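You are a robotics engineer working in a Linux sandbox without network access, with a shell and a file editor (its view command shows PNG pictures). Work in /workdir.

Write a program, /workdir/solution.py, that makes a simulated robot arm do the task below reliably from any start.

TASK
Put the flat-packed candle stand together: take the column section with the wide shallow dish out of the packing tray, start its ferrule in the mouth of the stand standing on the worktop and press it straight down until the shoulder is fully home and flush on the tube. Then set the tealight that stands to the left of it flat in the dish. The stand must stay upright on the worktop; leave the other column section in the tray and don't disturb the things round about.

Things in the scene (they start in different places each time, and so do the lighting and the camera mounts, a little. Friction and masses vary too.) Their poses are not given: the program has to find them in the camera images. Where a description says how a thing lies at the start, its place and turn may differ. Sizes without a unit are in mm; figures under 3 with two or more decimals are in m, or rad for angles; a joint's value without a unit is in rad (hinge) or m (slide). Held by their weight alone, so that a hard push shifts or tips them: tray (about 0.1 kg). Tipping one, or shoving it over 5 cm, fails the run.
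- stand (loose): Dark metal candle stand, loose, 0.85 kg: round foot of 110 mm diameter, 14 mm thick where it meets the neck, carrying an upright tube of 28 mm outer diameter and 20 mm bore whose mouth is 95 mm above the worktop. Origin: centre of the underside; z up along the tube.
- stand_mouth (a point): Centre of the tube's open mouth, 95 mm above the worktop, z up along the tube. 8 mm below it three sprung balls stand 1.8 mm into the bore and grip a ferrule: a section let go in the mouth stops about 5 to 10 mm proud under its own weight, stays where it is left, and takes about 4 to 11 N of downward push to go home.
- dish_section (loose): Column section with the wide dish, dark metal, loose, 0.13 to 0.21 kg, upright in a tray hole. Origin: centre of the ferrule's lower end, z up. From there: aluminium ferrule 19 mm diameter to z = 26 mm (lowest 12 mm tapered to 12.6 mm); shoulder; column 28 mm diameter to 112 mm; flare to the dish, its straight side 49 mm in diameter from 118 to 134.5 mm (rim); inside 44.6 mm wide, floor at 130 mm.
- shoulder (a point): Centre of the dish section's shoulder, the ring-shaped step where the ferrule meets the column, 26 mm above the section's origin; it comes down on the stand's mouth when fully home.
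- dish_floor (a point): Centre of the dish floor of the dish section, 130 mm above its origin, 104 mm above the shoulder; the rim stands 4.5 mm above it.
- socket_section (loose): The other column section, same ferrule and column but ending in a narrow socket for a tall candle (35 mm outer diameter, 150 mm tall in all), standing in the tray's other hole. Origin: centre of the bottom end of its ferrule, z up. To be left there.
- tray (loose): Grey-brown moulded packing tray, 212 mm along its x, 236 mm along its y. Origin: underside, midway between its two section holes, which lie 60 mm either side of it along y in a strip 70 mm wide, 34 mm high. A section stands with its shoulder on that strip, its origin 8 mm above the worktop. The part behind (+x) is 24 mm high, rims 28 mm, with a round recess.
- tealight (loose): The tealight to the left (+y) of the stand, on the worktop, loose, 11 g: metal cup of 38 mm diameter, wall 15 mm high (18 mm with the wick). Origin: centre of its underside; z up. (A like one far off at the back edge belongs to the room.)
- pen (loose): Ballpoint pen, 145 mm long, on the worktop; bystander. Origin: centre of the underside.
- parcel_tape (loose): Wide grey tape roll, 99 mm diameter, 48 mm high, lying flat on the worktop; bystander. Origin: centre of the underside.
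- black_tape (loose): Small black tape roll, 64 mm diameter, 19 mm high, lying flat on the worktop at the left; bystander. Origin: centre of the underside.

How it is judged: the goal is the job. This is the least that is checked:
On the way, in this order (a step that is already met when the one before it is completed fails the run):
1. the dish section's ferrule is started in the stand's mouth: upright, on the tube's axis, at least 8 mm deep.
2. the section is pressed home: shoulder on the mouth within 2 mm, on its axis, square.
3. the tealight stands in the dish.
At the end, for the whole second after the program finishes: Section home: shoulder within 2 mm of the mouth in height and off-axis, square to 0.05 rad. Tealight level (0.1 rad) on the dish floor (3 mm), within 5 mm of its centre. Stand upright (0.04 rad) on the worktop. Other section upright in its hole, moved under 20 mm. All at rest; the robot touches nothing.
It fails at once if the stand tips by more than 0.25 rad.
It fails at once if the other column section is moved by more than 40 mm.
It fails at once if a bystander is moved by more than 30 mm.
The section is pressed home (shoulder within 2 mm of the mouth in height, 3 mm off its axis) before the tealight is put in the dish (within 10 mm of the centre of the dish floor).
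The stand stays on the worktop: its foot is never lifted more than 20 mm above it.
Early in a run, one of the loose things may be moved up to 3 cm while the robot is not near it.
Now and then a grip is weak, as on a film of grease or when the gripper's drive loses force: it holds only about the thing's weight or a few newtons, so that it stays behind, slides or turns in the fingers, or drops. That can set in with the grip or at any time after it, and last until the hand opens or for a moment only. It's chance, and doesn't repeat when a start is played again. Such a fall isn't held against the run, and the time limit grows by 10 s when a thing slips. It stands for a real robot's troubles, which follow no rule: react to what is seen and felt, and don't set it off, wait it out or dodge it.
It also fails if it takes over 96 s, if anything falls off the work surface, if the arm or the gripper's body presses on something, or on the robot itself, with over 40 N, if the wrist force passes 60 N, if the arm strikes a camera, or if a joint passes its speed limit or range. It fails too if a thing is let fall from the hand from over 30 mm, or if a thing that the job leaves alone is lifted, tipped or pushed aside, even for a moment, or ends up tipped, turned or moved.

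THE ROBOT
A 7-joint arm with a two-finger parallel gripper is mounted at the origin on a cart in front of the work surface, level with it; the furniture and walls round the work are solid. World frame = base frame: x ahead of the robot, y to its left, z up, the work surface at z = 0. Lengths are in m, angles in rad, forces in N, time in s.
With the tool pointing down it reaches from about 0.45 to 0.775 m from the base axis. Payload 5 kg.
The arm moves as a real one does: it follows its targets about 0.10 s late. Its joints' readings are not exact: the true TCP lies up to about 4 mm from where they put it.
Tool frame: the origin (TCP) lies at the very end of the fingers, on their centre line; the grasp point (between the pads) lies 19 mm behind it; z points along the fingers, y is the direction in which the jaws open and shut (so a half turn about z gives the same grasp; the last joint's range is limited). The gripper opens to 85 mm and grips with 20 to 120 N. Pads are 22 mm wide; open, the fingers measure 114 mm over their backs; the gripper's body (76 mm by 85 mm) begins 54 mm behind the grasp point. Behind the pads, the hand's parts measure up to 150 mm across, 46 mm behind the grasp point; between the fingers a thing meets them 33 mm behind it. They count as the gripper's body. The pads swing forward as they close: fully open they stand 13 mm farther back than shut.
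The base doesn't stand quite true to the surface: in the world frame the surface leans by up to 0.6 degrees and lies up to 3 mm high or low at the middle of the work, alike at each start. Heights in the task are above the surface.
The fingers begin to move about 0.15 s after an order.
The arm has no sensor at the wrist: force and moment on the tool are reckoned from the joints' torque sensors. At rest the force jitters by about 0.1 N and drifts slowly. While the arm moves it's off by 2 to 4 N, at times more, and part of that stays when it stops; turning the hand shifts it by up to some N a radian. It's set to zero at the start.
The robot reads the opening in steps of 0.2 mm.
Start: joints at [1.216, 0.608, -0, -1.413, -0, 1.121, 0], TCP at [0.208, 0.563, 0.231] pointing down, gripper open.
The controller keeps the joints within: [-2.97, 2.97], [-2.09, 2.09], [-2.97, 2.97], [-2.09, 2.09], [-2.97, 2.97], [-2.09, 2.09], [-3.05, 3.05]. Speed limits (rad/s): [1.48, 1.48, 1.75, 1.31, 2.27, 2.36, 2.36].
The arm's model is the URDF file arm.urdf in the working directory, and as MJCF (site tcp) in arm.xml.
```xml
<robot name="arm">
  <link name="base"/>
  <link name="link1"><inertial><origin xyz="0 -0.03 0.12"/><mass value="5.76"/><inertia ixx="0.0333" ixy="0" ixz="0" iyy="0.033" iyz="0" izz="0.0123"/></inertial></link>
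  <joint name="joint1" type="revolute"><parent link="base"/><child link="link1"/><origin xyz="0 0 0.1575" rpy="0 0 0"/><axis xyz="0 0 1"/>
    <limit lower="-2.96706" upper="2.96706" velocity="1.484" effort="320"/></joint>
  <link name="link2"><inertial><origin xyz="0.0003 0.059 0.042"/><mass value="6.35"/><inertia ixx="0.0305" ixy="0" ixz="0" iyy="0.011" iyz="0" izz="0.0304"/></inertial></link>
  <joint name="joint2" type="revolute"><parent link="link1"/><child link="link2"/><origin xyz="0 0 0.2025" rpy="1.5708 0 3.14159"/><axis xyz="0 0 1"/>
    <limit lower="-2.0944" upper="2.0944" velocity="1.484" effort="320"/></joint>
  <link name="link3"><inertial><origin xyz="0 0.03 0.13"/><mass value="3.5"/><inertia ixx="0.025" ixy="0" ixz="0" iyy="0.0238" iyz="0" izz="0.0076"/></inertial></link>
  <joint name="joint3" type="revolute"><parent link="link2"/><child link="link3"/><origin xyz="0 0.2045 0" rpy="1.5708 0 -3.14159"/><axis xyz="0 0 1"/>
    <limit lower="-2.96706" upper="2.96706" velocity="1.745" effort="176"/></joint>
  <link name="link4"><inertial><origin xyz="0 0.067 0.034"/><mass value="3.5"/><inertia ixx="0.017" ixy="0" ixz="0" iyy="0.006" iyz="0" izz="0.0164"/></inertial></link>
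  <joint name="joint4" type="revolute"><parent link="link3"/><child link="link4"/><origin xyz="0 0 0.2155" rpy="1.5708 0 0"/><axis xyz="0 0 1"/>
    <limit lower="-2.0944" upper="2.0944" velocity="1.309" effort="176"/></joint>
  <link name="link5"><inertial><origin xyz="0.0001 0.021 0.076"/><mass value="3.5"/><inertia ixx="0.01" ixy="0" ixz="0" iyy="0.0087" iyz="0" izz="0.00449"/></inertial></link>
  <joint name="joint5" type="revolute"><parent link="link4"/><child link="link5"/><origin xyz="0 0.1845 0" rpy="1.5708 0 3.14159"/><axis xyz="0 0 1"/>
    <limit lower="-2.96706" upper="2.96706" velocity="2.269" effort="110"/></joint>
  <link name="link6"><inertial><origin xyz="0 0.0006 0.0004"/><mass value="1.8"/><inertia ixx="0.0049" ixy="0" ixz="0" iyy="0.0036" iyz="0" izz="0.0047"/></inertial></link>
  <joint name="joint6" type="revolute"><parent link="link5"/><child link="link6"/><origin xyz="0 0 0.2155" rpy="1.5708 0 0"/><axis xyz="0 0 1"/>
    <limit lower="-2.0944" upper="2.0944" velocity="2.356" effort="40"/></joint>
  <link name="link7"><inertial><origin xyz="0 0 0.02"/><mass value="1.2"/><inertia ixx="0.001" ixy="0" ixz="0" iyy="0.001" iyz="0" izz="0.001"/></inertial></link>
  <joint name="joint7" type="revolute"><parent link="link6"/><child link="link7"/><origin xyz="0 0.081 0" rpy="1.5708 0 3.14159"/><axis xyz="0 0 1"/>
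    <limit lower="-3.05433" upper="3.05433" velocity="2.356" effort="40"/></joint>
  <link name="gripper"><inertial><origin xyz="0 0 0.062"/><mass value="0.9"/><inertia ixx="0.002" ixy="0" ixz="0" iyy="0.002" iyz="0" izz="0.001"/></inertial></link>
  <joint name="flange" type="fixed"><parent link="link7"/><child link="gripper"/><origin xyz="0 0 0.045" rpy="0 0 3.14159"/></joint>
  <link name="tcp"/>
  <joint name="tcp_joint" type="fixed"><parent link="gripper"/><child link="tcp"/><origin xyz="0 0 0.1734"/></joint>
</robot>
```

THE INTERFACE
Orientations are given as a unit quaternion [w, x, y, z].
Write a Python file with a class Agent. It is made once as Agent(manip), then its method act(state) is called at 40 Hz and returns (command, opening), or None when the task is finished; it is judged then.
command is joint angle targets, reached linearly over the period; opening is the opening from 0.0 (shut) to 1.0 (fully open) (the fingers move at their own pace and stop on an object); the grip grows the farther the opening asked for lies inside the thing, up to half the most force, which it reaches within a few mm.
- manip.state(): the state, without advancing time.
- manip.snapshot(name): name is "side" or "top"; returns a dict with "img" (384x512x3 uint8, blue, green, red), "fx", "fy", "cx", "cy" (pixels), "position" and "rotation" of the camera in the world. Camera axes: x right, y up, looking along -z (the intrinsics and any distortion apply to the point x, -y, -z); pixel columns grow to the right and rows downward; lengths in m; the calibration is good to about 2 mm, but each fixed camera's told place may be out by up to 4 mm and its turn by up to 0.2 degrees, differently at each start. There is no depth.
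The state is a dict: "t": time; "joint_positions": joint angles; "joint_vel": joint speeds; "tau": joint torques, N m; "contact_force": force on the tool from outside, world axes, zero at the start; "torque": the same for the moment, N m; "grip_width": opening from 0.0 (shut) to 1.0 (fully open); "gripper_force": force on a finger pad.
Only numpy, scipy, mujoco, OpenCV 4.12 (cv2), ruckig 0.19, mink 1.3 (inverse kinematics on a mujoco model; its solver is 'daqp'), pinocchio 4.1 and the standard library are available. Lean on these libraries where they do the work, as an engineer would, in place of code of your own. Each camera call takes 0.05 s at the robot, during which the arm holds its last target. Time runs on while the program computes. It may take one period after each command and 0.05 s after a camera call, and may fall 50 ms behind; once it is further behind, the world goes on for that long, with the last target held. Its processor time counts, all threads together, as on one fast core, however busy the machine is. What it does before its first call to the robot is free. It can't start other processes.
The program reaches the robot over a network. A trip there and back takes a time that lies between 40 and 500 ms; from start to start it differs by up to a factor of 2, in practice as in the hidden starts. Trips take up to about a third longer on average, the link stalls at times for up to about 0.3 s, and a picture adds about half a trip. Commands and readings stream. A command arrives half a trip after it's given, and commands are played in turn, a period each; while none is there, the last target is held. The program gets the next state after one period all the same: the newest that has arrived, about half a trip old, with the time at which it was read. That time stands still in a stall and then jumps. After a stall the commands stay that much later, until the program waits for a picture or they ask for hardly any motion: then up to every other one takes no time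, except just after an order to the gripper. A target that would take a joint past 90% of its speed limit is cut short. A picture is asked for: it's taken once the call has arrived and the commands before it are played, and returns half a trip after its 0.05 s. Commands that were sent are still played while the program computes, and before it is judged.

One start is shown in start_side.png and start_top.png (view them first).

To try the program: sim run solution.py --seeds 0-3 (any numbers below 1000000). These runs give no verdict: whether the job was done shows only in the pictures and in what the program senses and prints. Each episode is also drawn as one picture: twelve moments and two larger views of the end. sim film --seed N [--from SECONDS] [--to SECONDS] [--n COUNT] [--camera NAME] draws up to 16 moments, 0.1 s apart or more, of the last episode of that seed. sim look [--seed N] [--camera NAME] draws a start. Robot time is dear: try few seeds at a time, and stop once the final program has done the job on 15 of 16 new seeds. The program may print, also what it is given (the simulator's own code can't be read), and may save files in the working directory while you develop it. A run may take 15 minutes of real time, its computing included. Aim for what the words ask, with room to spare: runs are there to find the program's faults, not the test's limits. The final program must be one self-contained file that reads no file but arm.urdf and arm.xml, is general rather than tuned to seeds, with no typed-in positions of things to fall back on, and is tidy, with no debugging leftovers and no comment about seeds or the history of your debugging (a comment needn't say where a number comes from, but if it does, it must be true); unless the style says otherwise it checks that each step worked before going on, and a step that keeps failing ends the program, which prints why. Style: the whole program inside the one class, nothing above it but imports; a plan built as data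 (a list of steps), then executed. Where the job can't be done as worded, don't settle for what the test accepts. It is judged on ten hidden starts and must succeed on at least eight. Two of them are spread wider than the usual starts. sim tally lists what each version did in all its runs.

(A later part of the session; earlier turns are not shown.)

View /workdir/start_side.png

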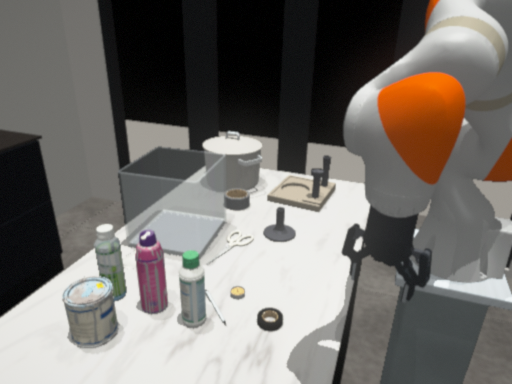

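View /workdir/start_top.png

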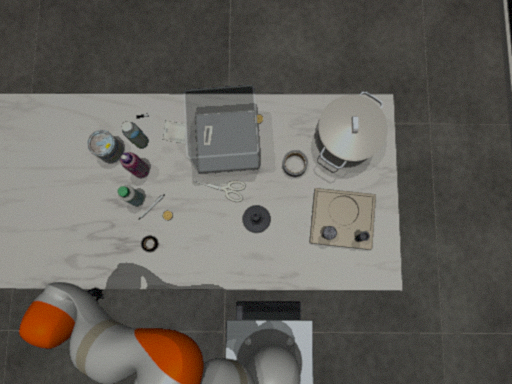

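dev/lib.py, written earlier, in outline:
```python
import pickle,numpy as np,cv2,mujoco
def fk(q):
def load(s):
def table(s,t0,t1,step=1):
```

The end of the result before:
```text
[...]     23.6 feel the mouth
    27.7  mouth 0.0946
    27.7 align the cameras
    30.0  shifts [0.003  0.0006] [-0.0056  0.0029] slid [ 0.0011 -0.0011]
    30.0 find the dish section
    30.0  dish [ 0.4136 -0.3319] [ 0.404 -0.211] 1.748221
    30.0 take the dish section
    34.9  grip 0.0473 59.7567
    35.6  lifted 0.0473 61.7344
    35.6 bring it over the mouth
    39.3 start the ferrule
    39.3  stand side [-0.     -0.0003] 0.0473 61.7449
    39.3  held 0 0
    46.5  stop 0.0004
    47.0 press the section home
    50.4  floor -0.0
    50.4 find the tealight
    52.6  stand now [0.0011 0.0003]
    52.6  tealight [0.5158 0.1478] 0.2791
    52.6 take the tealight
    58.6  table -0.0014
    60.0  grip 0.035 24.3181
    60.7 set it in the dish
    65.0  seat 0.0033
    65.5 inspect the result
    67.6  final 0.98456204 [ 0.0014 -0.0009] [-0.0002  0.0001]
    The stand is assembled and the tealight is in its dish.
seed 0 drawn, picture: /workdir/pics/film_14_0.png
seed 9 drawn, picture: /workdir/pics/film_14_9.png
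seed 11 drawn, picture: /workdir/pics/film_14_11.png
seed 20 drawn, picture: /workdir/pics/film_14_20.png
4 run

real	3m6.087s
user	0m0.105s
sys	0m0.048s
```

```bash
cd /workdir/dev; python -c "
from lib import *
table(11,27.5,29.3,3);print();table(20,63.5,65.7,2);print(); table(0,23.6,32.5,8)
T=[]
for s in (11,0,9,20):
  P=[r for r in load(s) if r[0]=='pic' and r[2]=='side']
  t={11:25.5,0:23.6,9:28.1,20:39.3}[s]
  r=min(P,key=lambda r:abs(r[1]-t)); v=r[3]; p=(fk(r[4])-[0,0,.1]-v['position'])@v['axes']; u=int(v['cx']-v['fx']*p[0]/p[2]); w=int(v['cy']+v['fy']*p[1]/p[2])
  T.append(cv2.resize(v['img'][w-55:w+55,u-30:u+30],None,fx=8,fy=8,interpolation=cv2.INTER_CUBIC))
cv2.imwrite('/tmp/t.png',np.hstack(T))"
```

View /tmp/t.png

View /workdir/pics/film_14_11.png

```text
27.55 z 200.62 cmd 198.39 F [-1.1  0.4 -0.4] M [ 2. -8.  4.] w 47.3/41 gf 61.8
27.62 z 199.20 cmd 198.18 F [-1.4 -1.  -0.3] M [  6. -12.  -1.] w 47.3/41 gf 61.8
27.70 z 198.55 cmd 197.53 F [-1.  -0.8 -0.2] M [  5. -10.  -1.] w 47.3/41 gf 61.8
27.77 z 198.40 cmd 197.37 F [-1.3 -0.5 -0.1] M [ 4. -9.  1.] w 47.3/41 gf 61.8
27.85 z 198.24 cmd 197.21 F [-1.  -0.7  0.1] M [ 5. -9. -0.] w 47.3/41 gf 61.8
27.92 z 197.81 cmd 196.78 F [-1.3 -0.3  0. ] M [  5. -11.   4.] w 47.3/41 gf 61.8
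28.00 z 197.45 cmd 196.43 F [-1.4 -0.2  0.2] M [  5. -11.   3.] w 47.3/41 gf 61.8
28.07 z 197.26 cmd 196.24 F [-1.4 -0.   0.7] M [  5. -14.   4.] w 47.3/41 gf 61.8
28.15 z 196.92 cmd 195.90 F [-1.5 -0.1  0.8] M [  6. -13.   5.] w 47.3/41 gf 61.8
28.23 z 196.57 cmd 195.54 F [-1.7  0.   0.9] M [  6. -15.   5.] w 47.3/41 gf 61.8
28.29 z 196.34 cmd 195.32 F [-1.6  0.1  1.1] M [  7. -16.   5.] w 47.3/41 gf 61.8
28.38 z 196.02 cmd 195.00 F [-1.7  0.5  1.1] M [  5. -16.   7.] w 47.3/41 gf 61.8
28.45 z 195.68 cmd 194.66 F [-2.3  0.6  1.2] M [  6. -18.   9.] w 47.3/41 gf 61.8
28.52 z 195.40 cmd 194.38 F [-2.5  1.   1.3] M [  5. -19.  12.] w 47.3/41 gf 61.8
28.60 z 195.11 cmd 194.09 F [-2.6  1.1  1.3] M [  5. -18.  11.] w 47.3/41 gf 61.8
28.68 z 194.79 cmd 193.77 F [-2.5  1.1  1.6] M [  3. -17.  12.] w 47.3/41 gf 61.8
28.75 z 194.55 cmd 193.53 F [-2.3  1.1  5.8] M [  3. -16.  11.] w 47.3/41 gf 62.1
28.82 z 194.35 cmd 193.33 F [-2.3  1.3  9.9] M [  5. -16.  12.] w 47.3/41 gf 62.4
28.89 z 194.17 cmd 193.14 F [-2.4  1.1 13.5] M [  3. -13.  11.] w 47.3/41 gf 62.7
--  stop
-- find the dish section
28.98 z 193.97 cmd 194.38 F [-2.7  0.6 17.9] M [  6. -14.   8.] w 47.3/67 gf 63.0
29.05 z 193.83 cmd 194.38 F [-2.6  0.8 20.6] M [  5. -12.   8.] w 47.3/67 gf 63.3
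29.12 z 193.87 cmd 194.38 F [-2.6  0.6 15.1] M [  3. -12.   8.] w 47.3/67 gf 62.9
29.20 z 194.32 cmd 194.38 F [-3.2  0.6  8.4] M [  4. -13.  10.] w 47.3/67 gf 62.3
29.27 z 194.37 cmd 194.38 F [-3.2  0.3  2.4] M [  5. -17.  10.] w 54.4/67 gf 0.0

63.52 z 215.69 cmd 212.06 F [ 4.5 -0.7  1.3] M [-31. -23.  50.] w 35.0/34 gf 24.0
63.58 z 213.62 cmd 212.06 F [ 4.1 -0.1  1.4] M [-28. -22.  45.] w 35.0/34 gf 24.0
63.62 z 212.61 cmd 211.56 F [ 4.5 -0.6  1.2] M [-23. -24.  50.] w 35.0/34 gf 24.0
63.67 z 212.24 cmd 210.80 F [ 4.1 -0.3  1.5] M [-23. -22.  45.] w 35.0/34 gf 24.0
63.73 z 212.12 cmd 210.67 F [ 4.2 -0.5  1.3] M [-20. -22.  45.] w 35.0/34 gf 24.0
63.77 z 212.08 cmd 210.63 F [ 4.1 -0.5  1.4] M [-21. -21.  44.] w 35.0/34 gf 24.0
63.83 z 212.07 cmd 210.62 F [ 4.  -0.4  1.3] M [-19. -21.  44.] w 35.0/34 gf 24.0
63.88 z 212.07 cmd 210.62 F [ 4.  -0.5  1.4] M [-19. -21.  45.] w 35.0/34 gf 24.0
63.92 z 212.04 cmd 210.59 F [ 4.  -0.5  1.6] M [-19. -20.  42.] w 35.0/34 gf 24.0
63.98 z 211.63 cmd 210.19 F [ 4.3 -0.5  1.6] M [-20. -23.  47.] w 35.0/34 gf 24.0
64.02 z 211.21 cmd 209.76 F [ 4.2 -0.3  1.1] M [-17. -23.  46.] w 35.0/34 gf 24.0
64.08 z 210.83 cmd 209.39 F [ 4.5 -0.5  1.3] M [-21. -24.  49.] w 35.0/34 gf 24.0
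64.12 z 210.70 cmd 209.25 F [ 4.3 -0.4  1.1] M [-16. -22.  46.] w 35.0/34 gf 24.0
64.17 z 210.65 cmd 209.20 F [ 4.5 -0.5  1.2] M [-18. -23.  48.] w 35.0/34 gf 24.0
64.22 z 210.62 cmd 209.17 F [ 4.4 -0.7  1.5] M [-20. -22.  47.] w 35.0/34 gf 24.0
64.28 z 210.54 cmd 209.09 F [ 4.5 -0.6  1.8] M [-21. -23.  48.] w 35.0/34 gf 24.0
64.33 z 210.26 cmd 208.81 F [ 4.2 -0.8  1.3] M [-21. -23.  46.] w 35.0/34 gf 24.0
64.38 z 209.89 cmd 208.44 F [ 4.  -1.1  1.4] M [-23. -21.  43.] w 35.0/34 gf 24.0
64.42 z 209.57 cmd 208.12 F [ 4.3 -0.3  1.3] M [-19. -23.  47.] w 35.0/34 gf 24.0
64.47 z 209.39 cmd 207.94 F [ 4.3 -0.4  1.3] M [-18. -23.  46.] w 35.0/34 gf 24.0
64.53 z 209.26 cmd 207.81 F [ 4.4 -0.5  1.5] M [-18. -25.  46.] w 35.0/34 gf 24.0
64.57 z 209.21 cmd 207.76 F [ 4.5 -0.4  1.6] M [-16. -25.  48.] w 35.0/34 gf 24.1
64.62 z 209.12 cmd 207.68 F [ 4.3 -0.3  1.7] M [-14. -25.  47.] w 35.0/34 gf 24.1
64.67 z 208.90 cmd 207.45 F [ 4.6 -0.2  2. ] M [-12. -29.  50.] w 35.0/34 gf 24.1
64.72 z 208.63 cmd 207.18 F [ 4.6 -0.   2.7] M [-11. -30.  49.] w 35.0/34 gf 24.2
64.77 z 208.39 cmd 206.94 F [4.8 0.2 3.1] M [ -9. -32.  51.] w 35.0/34 gf 24.2
64.83 z 208.15 cmd 206.70 F [4.6 0.2 3.9] M [-11. -34.  49.] w 35.0/34 gf 24.3
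64.88 z 208.01 cmd 206.56 F [4.6 0.2 4.4] M [-12. -34.  48.] w 35.0/34 gf 24.3
64.92 z 207.93 cmd 206.48 F [4.7 0.4 4.5] M [-10. -35.  47.] w 35.0/34 gf 24.3
--  seat
64.97 z 207.83 cmd 208.19 F [4.7 0.3 4.9] M [ -9. -36.  49.] w 35.0/52 gf 24.4
65.03 z 207.66 cmd 208.19 F [4.8 0.4 5. ] M [ -8. -36.  49.] w 35.0/52 gf 24.4
65.08 z 207.43 cmd 208.19 F [4.9 0.4 4.9] M [ -6. -38.  50.] w 35.0/52 gf 24.5
65.12 z 207.20 cmd 208.19 F [5.  0.3 5.2] M [ -5. -39.  52.] w 35.0/52 gf 24.6
65.17 z 207.02 cmd 208.19 F [ 5.  -0.1  5.2] M [ -6. -39.  52.] w 35.0/52 gf 24.7
65.22 z 206.83 cmd 208.19 F [ 5.4 -0.1  4.7] M [ -8. -38.  56.] w 35.0/52 gf 24.8
65.28 z 207.20 cmd 208.19 F [ 5.2 -0.5  3.3] M [-12. -33.  55.] w 35.0/52 gf 24.6
65.33 z 207.80 cmd 208.19 F [ 5.2 -1.1  1.8] M [-11. -28.  56.] w 35.0/52 gf 24.5
65.38 z 208.07 cmd 208.19 F [ 5.  -1.2  0.7] M [-13. -26.  53.] w 37.4/52 gf 0.0
65.42 z 208.15 cmd 208.19 F [ 5.  -1.1  0.4] M [-10. -27.  54.] w 44.5/52 gf 0.0
-- inspect the result
65.47 z 208.17 cmd 208.50 F [ 5.  -1.2  0.4] M [-10. -27.  54.] w 51.2/52 gf 0.0
65.53 z 208.19 cmd 210.68 F [ 5.  -1.2  0.1] M [-10. -26.  55.] w 52.1/52 gf 0.0
65.57 z 208.19 cmd 216.17 F [ 5.1 -1.3  0.2] M [ -9. -28.  55.] w 52.1/52 gf 0.0
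65.62 z 208.19 cmd 224.04 F [ 5.1 -1.3  0.2] M [ -9. -27.  55.] w 52.1/52 gf 0.0
65.67 z 208.19 cmd 232.43 F [ 5.1 -1.3  0.3] M [-10. -27.  55.] w 52.1/52 gf 0.0

24.15 z 233.05 cmd 228.61 F [ 4.5 -4.4 -0.9] M [-72. -77. -21.] w 47.3/41 gf 61.8
24.35 z 231.36 cmd 225.36 F [ 5.2 -4.8 -0.6] M [-77. -88. -24.] w 47.3/41 gf 61.8
24.55 z 227.51 cmd 221.51 F [ 3.7 -2.7 -0.9] M [-41. -63. -18.] w 47.3/41 gf 61.8
24.75 z 224.22 cmd 218.27 F [ 2.6 -2.5 -0.6] M [-38. -46. -12.] w 47.3/41 gf 61.8
24.96 z 220.41 cmd 214.41 F [ 3.5 -3.1 -1. ] M [-50. -62. -16.] w 47.3/41 gf 61.8
25.15 z 217.11 cmd 211.11 F [ 4.5 -3.1 -1.6] M [-50. -77. -21.] w 47.3/41 gf 61.8
25.36 z 213.42 cmd 207.44 F [ 4.3 -3.  -1.4] M [-50. -73. -20.] w 47.3/41 gf 61.8
25.55 z 209.96 cmd 203.96 F [ 3.8 -3.7 -0.1] M [-53. -65. -18.] w 47.3/41 gf 61.8
25.75 z 206.63 cmd 200.63 F [ 4.2 -3.4  0.6] M [-47. -71. -19.] w 47.3/41 gf 61.8
25.96 z 202.81 cmd 199.79 F [ 4.7 -4.   0.1] M [-60. -81. -22.] w 47.3/41 gf 61.8
26.16 z 199.97 cmd 198.65 F [ 4.7 -4.  -0.3] M [-59. -81. -22.] w 47.3/41 gf 61.8
26.36 z 199.68 cmd 198.35 F [ 4.4 -4.  -0.1] M [-62. -75. -19.] w 47.3/41 gf 61.8
26.56 z 198.47 cmd 197.14 F [ 3.9 -4.1 -0.3] M [-66. -67. -18.] w 47.3/41 gf 61.8
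26.76 z 197.86 cmd 196.53 F [ 4.1 -4.7 -0.6] M [-74. -72. -19.] w 47.3/41 gf 61.8
26.92 z 197.09 cmd 195.77 F [ 3.9 -4.9 -0.7] M [-79. -68. -17.] w 47.3/41 gf 61.8
27.15 z 196.28 cmd 194.96 F [ 4.5 -4.5 -1.1] M [-73. -77. -20.] w 47.3/41 gf 61.8
27.36 z 195.98 cmd 194.65 F [ 4.6 -4.4 -1.2] M [-74. -79. -22.] w 47.3/41 gf 61.8
27.56 z 195.07 cmd 193.47 F [ 4.5 -3.8 -0.7] M [-58. -77. -21.] w 47.3/41 gf 61.8
27.76 z 194.43 cmd 189.47 F [ 4.1 -3.6 -0.7] M [-57. -71. -20.] w 47.3/41 gf 61.8
27.95 z 192.28 cmd 186.28 F [ 3.1 -2.2  0.6] M [-11. -50. -15.] w 47.3/41 gf 61.9
28.15 z 188.52 cmd 182.52 F [3.4 0.3 1.7] M [ 56. -47. -19.] w 47.3/41 gf 61.9
28.35 z 185.24 cmd 181.26 F [3.5 1.8 4.7] M [106. -43. -24.] w 47.3/41 gf 62.1
28.56 z 181.86 cmd 180.53 F [3.3 2.8 8.3] M [138. -34. -25.] w 47.3/41 gf 62.4
28.75 z 181.44 cmd 180.11 F [3.6 3.4 7.7] M [147. -39. -27.] w 47.3/41 gf 62.3
28.96 z 180.52 cmd 179.19 F [3.1 3.2 9.1] M [148. -29. -23.] w 47.3/41 gf 62.4
29.16 z 180.12 cmd 178.80 F [3.  3.  9.7] M [145. -25. -22.] w 47.3/41 gf 62.4
29.35 z 179.33 cmd 178.01 F [3.  3.1 9.3] M [145. -26. -22.] w 47.3/41 gf 62.4
29.56 z 178.71 cmd 177.39 F [2.5 3.4 9.6] M [149. -18. -21.] w 47.3/41 gf 62.5
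29.76 z 178.12 cmd 176.79 F [2.8 3.7 9.9] M [152. -24. -23.] w 47.3/41 gf 62.5
29.96 z 177.45 cmd 176.12 F [ 2.4  4.  11.1] M [160. -14. -21.] w 47.3/41 gf 62.6
30.15 z 176.85 cmd 175.52 F [2.9 3.6 9.4] M [155. -26. -23.] w 47.3/41 gf 62.4
30.35 z 176.23 cmd 175.02 F [ 3.2  3.8 10.1] M [155. -31. -25.] w 47.3/41 gf 62.5
30.56 z 175.96 cmd 174.64 F [ 3.1  3.5 10.4] M [151. -29. -25.] w 47.3/41 gf 62.5
30.75 z 175.20 cmd 173.88 F [ 2.9  3.9 11.1] M [160. -25. -23.] w 47.3/41 gf 62.5
30.95 z 174.78 cmd 173.45 F [ 2.7  3.8 12. ] M [160. -22. -23.] w 47.3/41 gf 62.6
31.14 z 174.06 cmd 172.73 F [ 3.1  3.4 11.8] M [153. -28. -24.] w 47.3/41 gf 62.6
31.35 z 173.48 cmd 172.15 F [ 3.4  3.3 11.6] M [150. -33. -27.] w 47.3/41 gf 62.6
31.56 z 172.83 cmd 171.51 F [ 3.   3.5 11.6] M [151. -25. -25.] w 47.3/41 gf 62.6
31.75 z 172.22 cmd 170.89 F [ 3.   3.4 11.7] M [150. -27. -24.] w 47.3/41 gf 62.6
31.95 z 171.65 cmd 170.32 F [ 3.2  3.4 12.2] M [150. -31. -25.] w 47.3/41 gf 62.6
--  stop
32.16 z 171.17 cmd 171.56 F [ 2.8  3.6 20.7] M [163. -15. -25.] w 47.3/64 gf 63.3
32.35 z 171.10 cmd 171.56 F [ 2.2  4.  22.5] M [177.   1. -21.] w 47.3/64 gf 63.4
```

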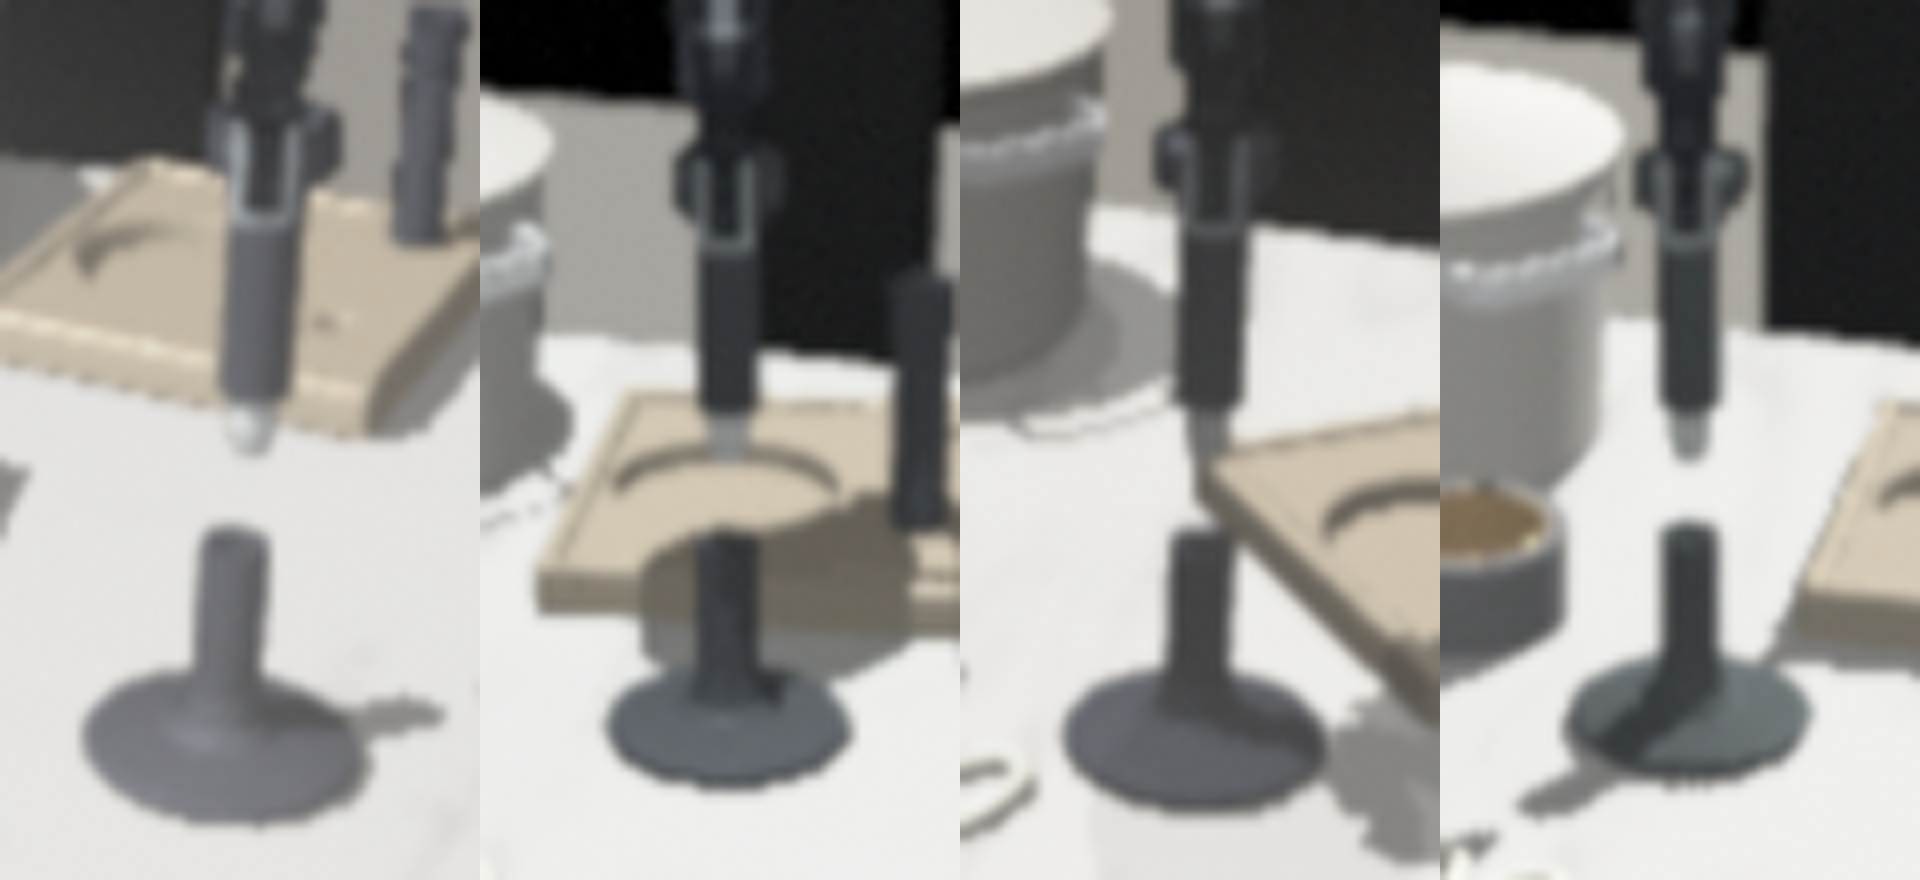

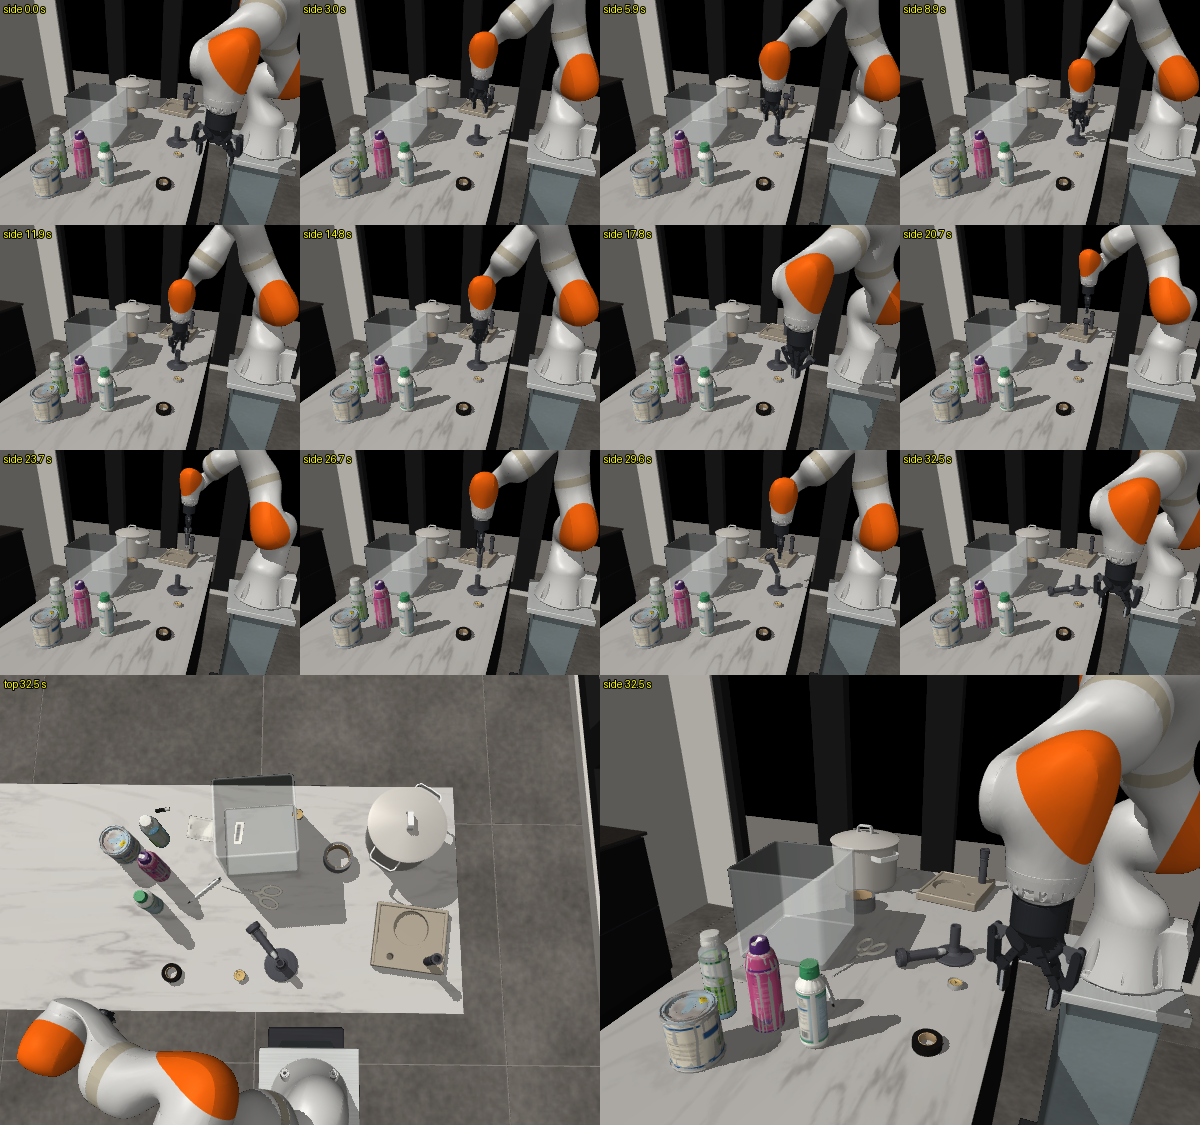

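```bash
cd /workdir; cat > dev/held.py <<'E'
import sys; sys.path.insert(0,'dev')
from lib import *
exec(open('solution.py').read())
np.set_printoptions(precision=2,suppress=True,linewidth=160)
def col(v,xy,z0,z1):
    tow=v['position'][:2]-xy; tow/=np.linalg.norm(tow); ax=np.array([tow[1],-tow[0]])
    us=np.arange(-.03,.0301,.0005); zs=np.arange(z0,z1,.003)
    P=np.dstack([np.broadcast_to(xy+us[:,None]*ax,(len(zs),len(us),2)),np.repeat(zs[:,None],len(us),1)])
    g=Agent.colours(v,P).mean(-1)
    d=np.gradient(g,axis=1)
    L=us[np.argmin(d[:,:60],1)]; R=us[60+np.argmax(d[:,60:],1)]
    return ax,L*1e3,R*1e3,g
for s,t in {11:25.5,0:23.6,9:28.1,20:39.3}.items():
    R=load(s); P=[r for r in R if r[0]=='pic' and r[2]=='side']
    r=min(P,key=lambda r:abs(r[1]-t)); v=dict(r[3],img=r[3]['img'].astype(np.float32)); p=fk(r[4])
    ax,L,Rr,g=col(v,p[:2],.165,.228); print(s,ax,'\n',L,'\n',Rr,'\n mid',np.mean(L+Rr)/2)
    ax,L,Rr,g=col(v,p[:2],.04,.09); print(' tube',np.median(L),np.median(Rr),np.mean(L+Rr)/2)
    tg=[r[1] for r in R if r[0]=='mark' and r[2]==' grip'][0]
    table(s,tg-.33,tg+.05)
E
python dev/held.py
```

```text
11 [0.98 0.2 ] 
 [-17.  -16.  -17.  -16.  -16.  -15.5 -16.  -15.  -15.5 -15.5 -15.5 -17.  -16.  -17.5 -17.  -15.5 -16.5 -16.5 -16.  -16.  -15.5] 
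 [13.5 12.5 13.  10.5 11.  12.  10.5 11.  12.5 12.5 11.  11.5 12.5 11.5 13.  12.  12.5 12.5 13.  12.5  5. ] 
 mid -2.2023809523809263
 tube -12.499999999999984 15.50000000000004 1.3823529411764996
21.93 z 109.41 cmd 109.41 F [-2.   0.9  1.6] M [  1. -13.   9.] w 61.6/41 gf 0.0
21.96 z 109.42 cmd 109.41 F [-2.1  0.9  1.7] M [  2. -13.  10.] w 59.8/41 gf 0.0
21.98 z 109.42 cmd 109.41 F [-2.   0.9  1.6] M [  1. -13.  10.] w 57.9/41 gf 0.0
22.01 z 109.41 cmd 109.41 F [-2.1  0.9  1.8] M [  2. -13.  10.] w 55.9/41 gf 0.0
22.03 z 109.42 cmd 109.41 F [-2.   0.5  1.9] M [ -4. -14.  10.] w 54.2/41 gf 0.2
22.06 z 109.42 cmd 109.41 F [-2.   0.7  1.9] M [ -4. -13.  10.] w 52.3/41 gf 0.2
22.08 z 109.42 cmd 109.41 F [-2.   0.9  1.7] M [  3. -14.  10.] w 50.3/41 gf 0.0
22.10 z 109.42 cmd 109.41 F [-2.2  0.5  6. ] M [ -6. -11.   9.] w 49.2/41 gf 6.8
22.13 z 109.60 cmd 109.41 F [-1.8 -1.8 18. ] M [-47.  -7.   7.] w 47.5/41 gf 60.0
22.16 z 109.71 cmd 109.41 F [-1.8 -0.5 12.1] M [-14.  -3.   8.] w 47.5/41 gf 59.8
22.18 z 109.72 cmd 109.41 F [-1.9 -0.5 11.9] M [-22.  -4.   8.] w 47.5/41 gf 59.8
22.21 z 109.72 cmd 109.41 F [-1.8 -0.5 11.8] M [-23.  -4.   8.] w 47.5/41 gf 59.8
22.23 z 109.72 cmd 109.41 F [-1.8 -0.5 11.8] M [-24.  -5.   8.] w 47.5/41 gf 59.8
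--  grip
22.26 z 109.72 cmd 109.44 F [-1.8 -0.5 11.7] M [-24.  -5.   7.] w 47.5/41 gf 59.8
22.28 z 109.72 cmd 109.62 F [-1.9 -0.6 11.7] M [-23.  -4.   8.] w 47.5/41 gf 59.8
22.31 z 109.73 cmd 110.11 F [-1.9 -0.5 11.8] M [-23.  -5.   8.] w 47.5/41 gf 59.8
0 [1.  0.3] 
 [-14.  -14.  -14.5 -14.5 -14.5 -14.5  -1.  -29.5 -24.  -26.5 -24.5 -21.5 -29.  -30.   -1.5  -5.  -26.   -1.5  -1.5 -29.5  -5. ] 
 [12.  12.  12.5 13.  13.5 12.  12.5 12.5 13.5 12.  12.  13.  12.  12.5 11.5 12.  12.  12.  12.5 11.5 11.5] 
 mid -1.9999999999999742
 tube -14.499999999999986 13.500000000000039 1.1176470588235583
19.16 z 111.11 cmd 111.11 F [ 4.1 -3.4  0.1] M [-58. -70. -20.] w 61.6/41 gf 0.0
19.17 z 111.11 cmd 111.11 F [ 4.2 -3.3  0.1] M [-58. -70. -19.] w 60.9/41 gf 0.0
19.21 z 111.11 cmd 111.11 F [ 4.1 -3.4  0. ] M [-57. -70. -20.] w 57.9/41 gf 0.0
19.23 z 111.12 cmd 111.11 F [ 4.1 -3.3  0.2] M [-57. -71. -20.] w 56.8/41 gf 0.0
19.26 z 111.11 cmd 111.11 F [ 4.1 -3.9  0.4] M [-74. -75. -20.] w 54.2/41 gf 0.5
19.28 z 111.12 cmd 111.11 F [ 4.2 -3.5 -0. ] M [-59. -71. -19.] w 52.3/41 gf 0.0
19.30 z 111.12 cmd 111.11 F [ 4.1 -3.7  0.3] M [-61. -70. -19.] w 51.2/41 gf 0.1
19.32 z 111.13 cmd 111.11 F [ 3.5 -3.4  1.2] M [-74. -68. -19.] w 49.2/41 gf 3.0
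19.36 z 111.29 cmd 111.11 F [ 3.7 -6.1 12.3] M [-115.  -62.  -16.] w 47.5/41 gf 60.3
19.38 z 111.40 cmd 111.11 F [ 3.5 -4.6  6.8] M [-82. -57. -16.] w 47.3/41 gf 60.3
19.40 z 111.43 cmd 111.11 F [ 3.6 -4.8  6.1] M [-90. -60. -17.] w 47.3/41 gf 60.4
19.43 z 111.42 cmd 111.11 F [ 3.8 -4.7  6.3] M [-92. -63. -17.] w 47.3/41 gf 60.4
19.46 z 111.42 cmd 111.11 F [ 3.8 -4.8  6.3] M [-93. -63. -18.] w 47.3/41 gf 60.4
--  grip
19.48 z 111.42 cmd 111.14 F [ 3.7 -4.7  6.2] M [-91. -63. -17.] w 47.3/41 gf 60.4
19.51 z 111.43 cmd 111.32 F [ 3.8 -4.8  6.3] M [-91. -63. -17.] w 47.3/41 gf 60.4
19.53 z 111.42 cmd 111.81 F [ 3.8 -4.7  6.3] M [-91. -63. -17.] w 47.3/41 gf 60.4
9 [1.  0.3] 
 [-15.  -15.  -15.  -15.  -14.5 -14.5 -14.  -13.5 -13.5 -15.  -15.  -13.5 -14.5 -13.  -14.5 -14.  -12.5 -13.5 -13.  -14.  -17. ] 
 [11.5 13.5 13.  12.5 12.  12.  12.  13.5 12.5 13.  12.5 14.  13.5 13.  14.  14.  14.  13.5 13.  13.5 13. ] 
 mid -0.6190476190475918
 tube -12.499999999999984 13.000000000000039 0.19117647058826326
24.41 z 110.54 cmd 110.53 F [-2.1 -3.   0.6] M [12. -2. 35.] w 60.5/41 gf 0.0
24.43 z 110.53 cmd 110.53 F [-2.2 -2.9  0.6] M [12. -2. 34.] w 58.5/41 gf 0.0
24.45 z 110.53 cmd 110.53 F [-2.  -3.   0.6] M [11. -2. 34.] w 57.2/41 gf 0.0
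24.48 z 110.53 cmd 110.53 F [-2.1 -3.   0.6] M [12. -3. 34.] w 55.3/41 gf 0.0
24.51 z 110.54 cmd 110.53 F [-2.2 -3.   0.5] M [11. -2. 35.] w 52.9/41 gf 0.0
24.53 z 110.54 cmd 110.53 F [-2.  -3.2  0.8] M [10. -3. 34.] w 51.2/41 gf 0.0
24.56 z 110.54 cmd 110.53 F [-1.9 -3.4  3.2] M [-3. -5. 33.] w 49.2/41 gf 5.5
24.58 z 110.64 cmd 110.53 F [-1.  -5.6 13.2] M [-37. -18.  34.] w 47.9/41 gf 41.0
24.61 z 110.80 cmd 110.53 F [-2.  -3.9 11.3] M [-2. -2. 34.] w 47.5/41 gf 59.7
24.63 z 110.83 cmd 110.53 F [-1.9 -4.  10.1] M [-7. -3. 34.] w 47.5/41 gf 59.9
24.66 z 110.83 cmd 110.53 F [-1.9 -4.1 10.2] M [-9. -3. 33.] w 47.5/41 gf 59.9
24.68 z 110.83 cmd 110.53 F [-1.9 -4.  10.3] M [-10.  -3.  33.] w 47.5/41 gf 59.9
24.71 z 110.83 cmd 110.53 F [-2.  -4.1 10.2] M [-11.  -3.  34.] w 47.5/41 gf 59.9
--  grip
24.73 z 110.83 cmd 110.56 F [-1.8 -4.1 10.3] M [-10.  -3.  34.] w 47.5/41 gf 59.9
24.76 z 110.83 cmd 110.74 F [-1.9 -4.1 10.2] M [-9. -3. 33.] w 47.5/41 gf 59.9
24.77 z 110.83 cmd 111.23 F [-1.8 -4.  10.3] M [-9. -3. 34.] w 47.5/41 gf 59.9
20 [1.  0.3] 
 [-15.5 -15.5 -15.  -16.5 -16.5 -16.5 -16.5 -14.5 -16.  -16.  -16.  -15.5 -15.  -15.  -16.5 -15.  -16.5 -16.  -14.5 -15.5 -15.5] 
 [12.  11.  12.  12.  11.  12.  10.5 11.  11.5 10.5 11.  11.5 12.  11.5 11.5 10.5 11.5 11.5 10.5 11.  10. ] 
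 mid -2.2261904761904496
 tube -15.999999999999986 9.500000000000036 -2.838235294117621
34.61 z 111.58 cmd 111.58 F [ 4.2 -0.4  1.2] M [-17. -23.  47.] w 60.5/41 gf 0.0
34.63 z 111.58 cmd 111.58 F [ 4.3 -0.4  1.1] M [-18. -22.  47.] w 58.5/41 gf 0.0
34.66 z 111.58 cmd 111.58 F [ 4.2 -0.4  1.2] M [-17. -23.  47.] w 56.8/41 gf 0.0
34.68 z 111.58 cmd 111.58 F [ 4.3 -0.4  1.2] M [-17. -23.  47.] w 54.9/41 gf 0.0
34.71 z 111.58 cmd 111.58 F [ 4.2 -0.4  1.3] M [-17. -23.  45.] w 52.9/41 gf 0.0
34.73 z 111.58 cmd 111.58 F [ 4.4 -0.5  1.2] M [-17. -23.  45.] w 51.2/41 gf 0.0
34.76 z 111.58 cmd 111.58 F [ 4.8 -1.1  1.6] M [-18. -26.  45.] w 49.2/41 gf 1.7
34.78 z 111.64 cmd 111.58 F [ 3.8  1.  14.7] M [28. -4. 45.] w 47.9/41 gf 37.9
34.80 z 111.75 cmd 111.58 F [ 3.6  1.5 15.7] M [48.  4. 46.] w 47.3/41 gf 59.4
34.83 z 111.83 cmd 111.58 F [ 3.4  1.3 11.7] M [42.  4. 45.] w 47.3/41 gf 59.7
34.86 z 111.83 cmd 111.58 F [ 3.4  0.8 11.4] M [36.  3. 47.] w 47.3/41 gf 59.8
34.88 z 111.84 cmd 111.58 F [ 3.4  0.8 11.6] M [34.  3. 45.] w 47.3/41 gf 59.8
34.91 z 111.83 cmd 111.58 F [ 3.3  0.8 11.6] M [37.  3. 45.] w 47.3/41 gf 59.8
--  grip
34.93 z 111.84 cmd 111.61 F [ 3.3  0.8 11.6] M [35.  2. 46.] w 47.3/41 gf 59.8
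34.95 z 111.84 cmd 111.79 F [ 3.3  0.9 11.5] M [36.  3. 45.] w 47.3/41 gf 59.8
34.98 z 111.84 cmd 112.28 F [ 3.3  0.8 11.5] M [35.  3. 45.] w 47.3/41 gf 59.8
```

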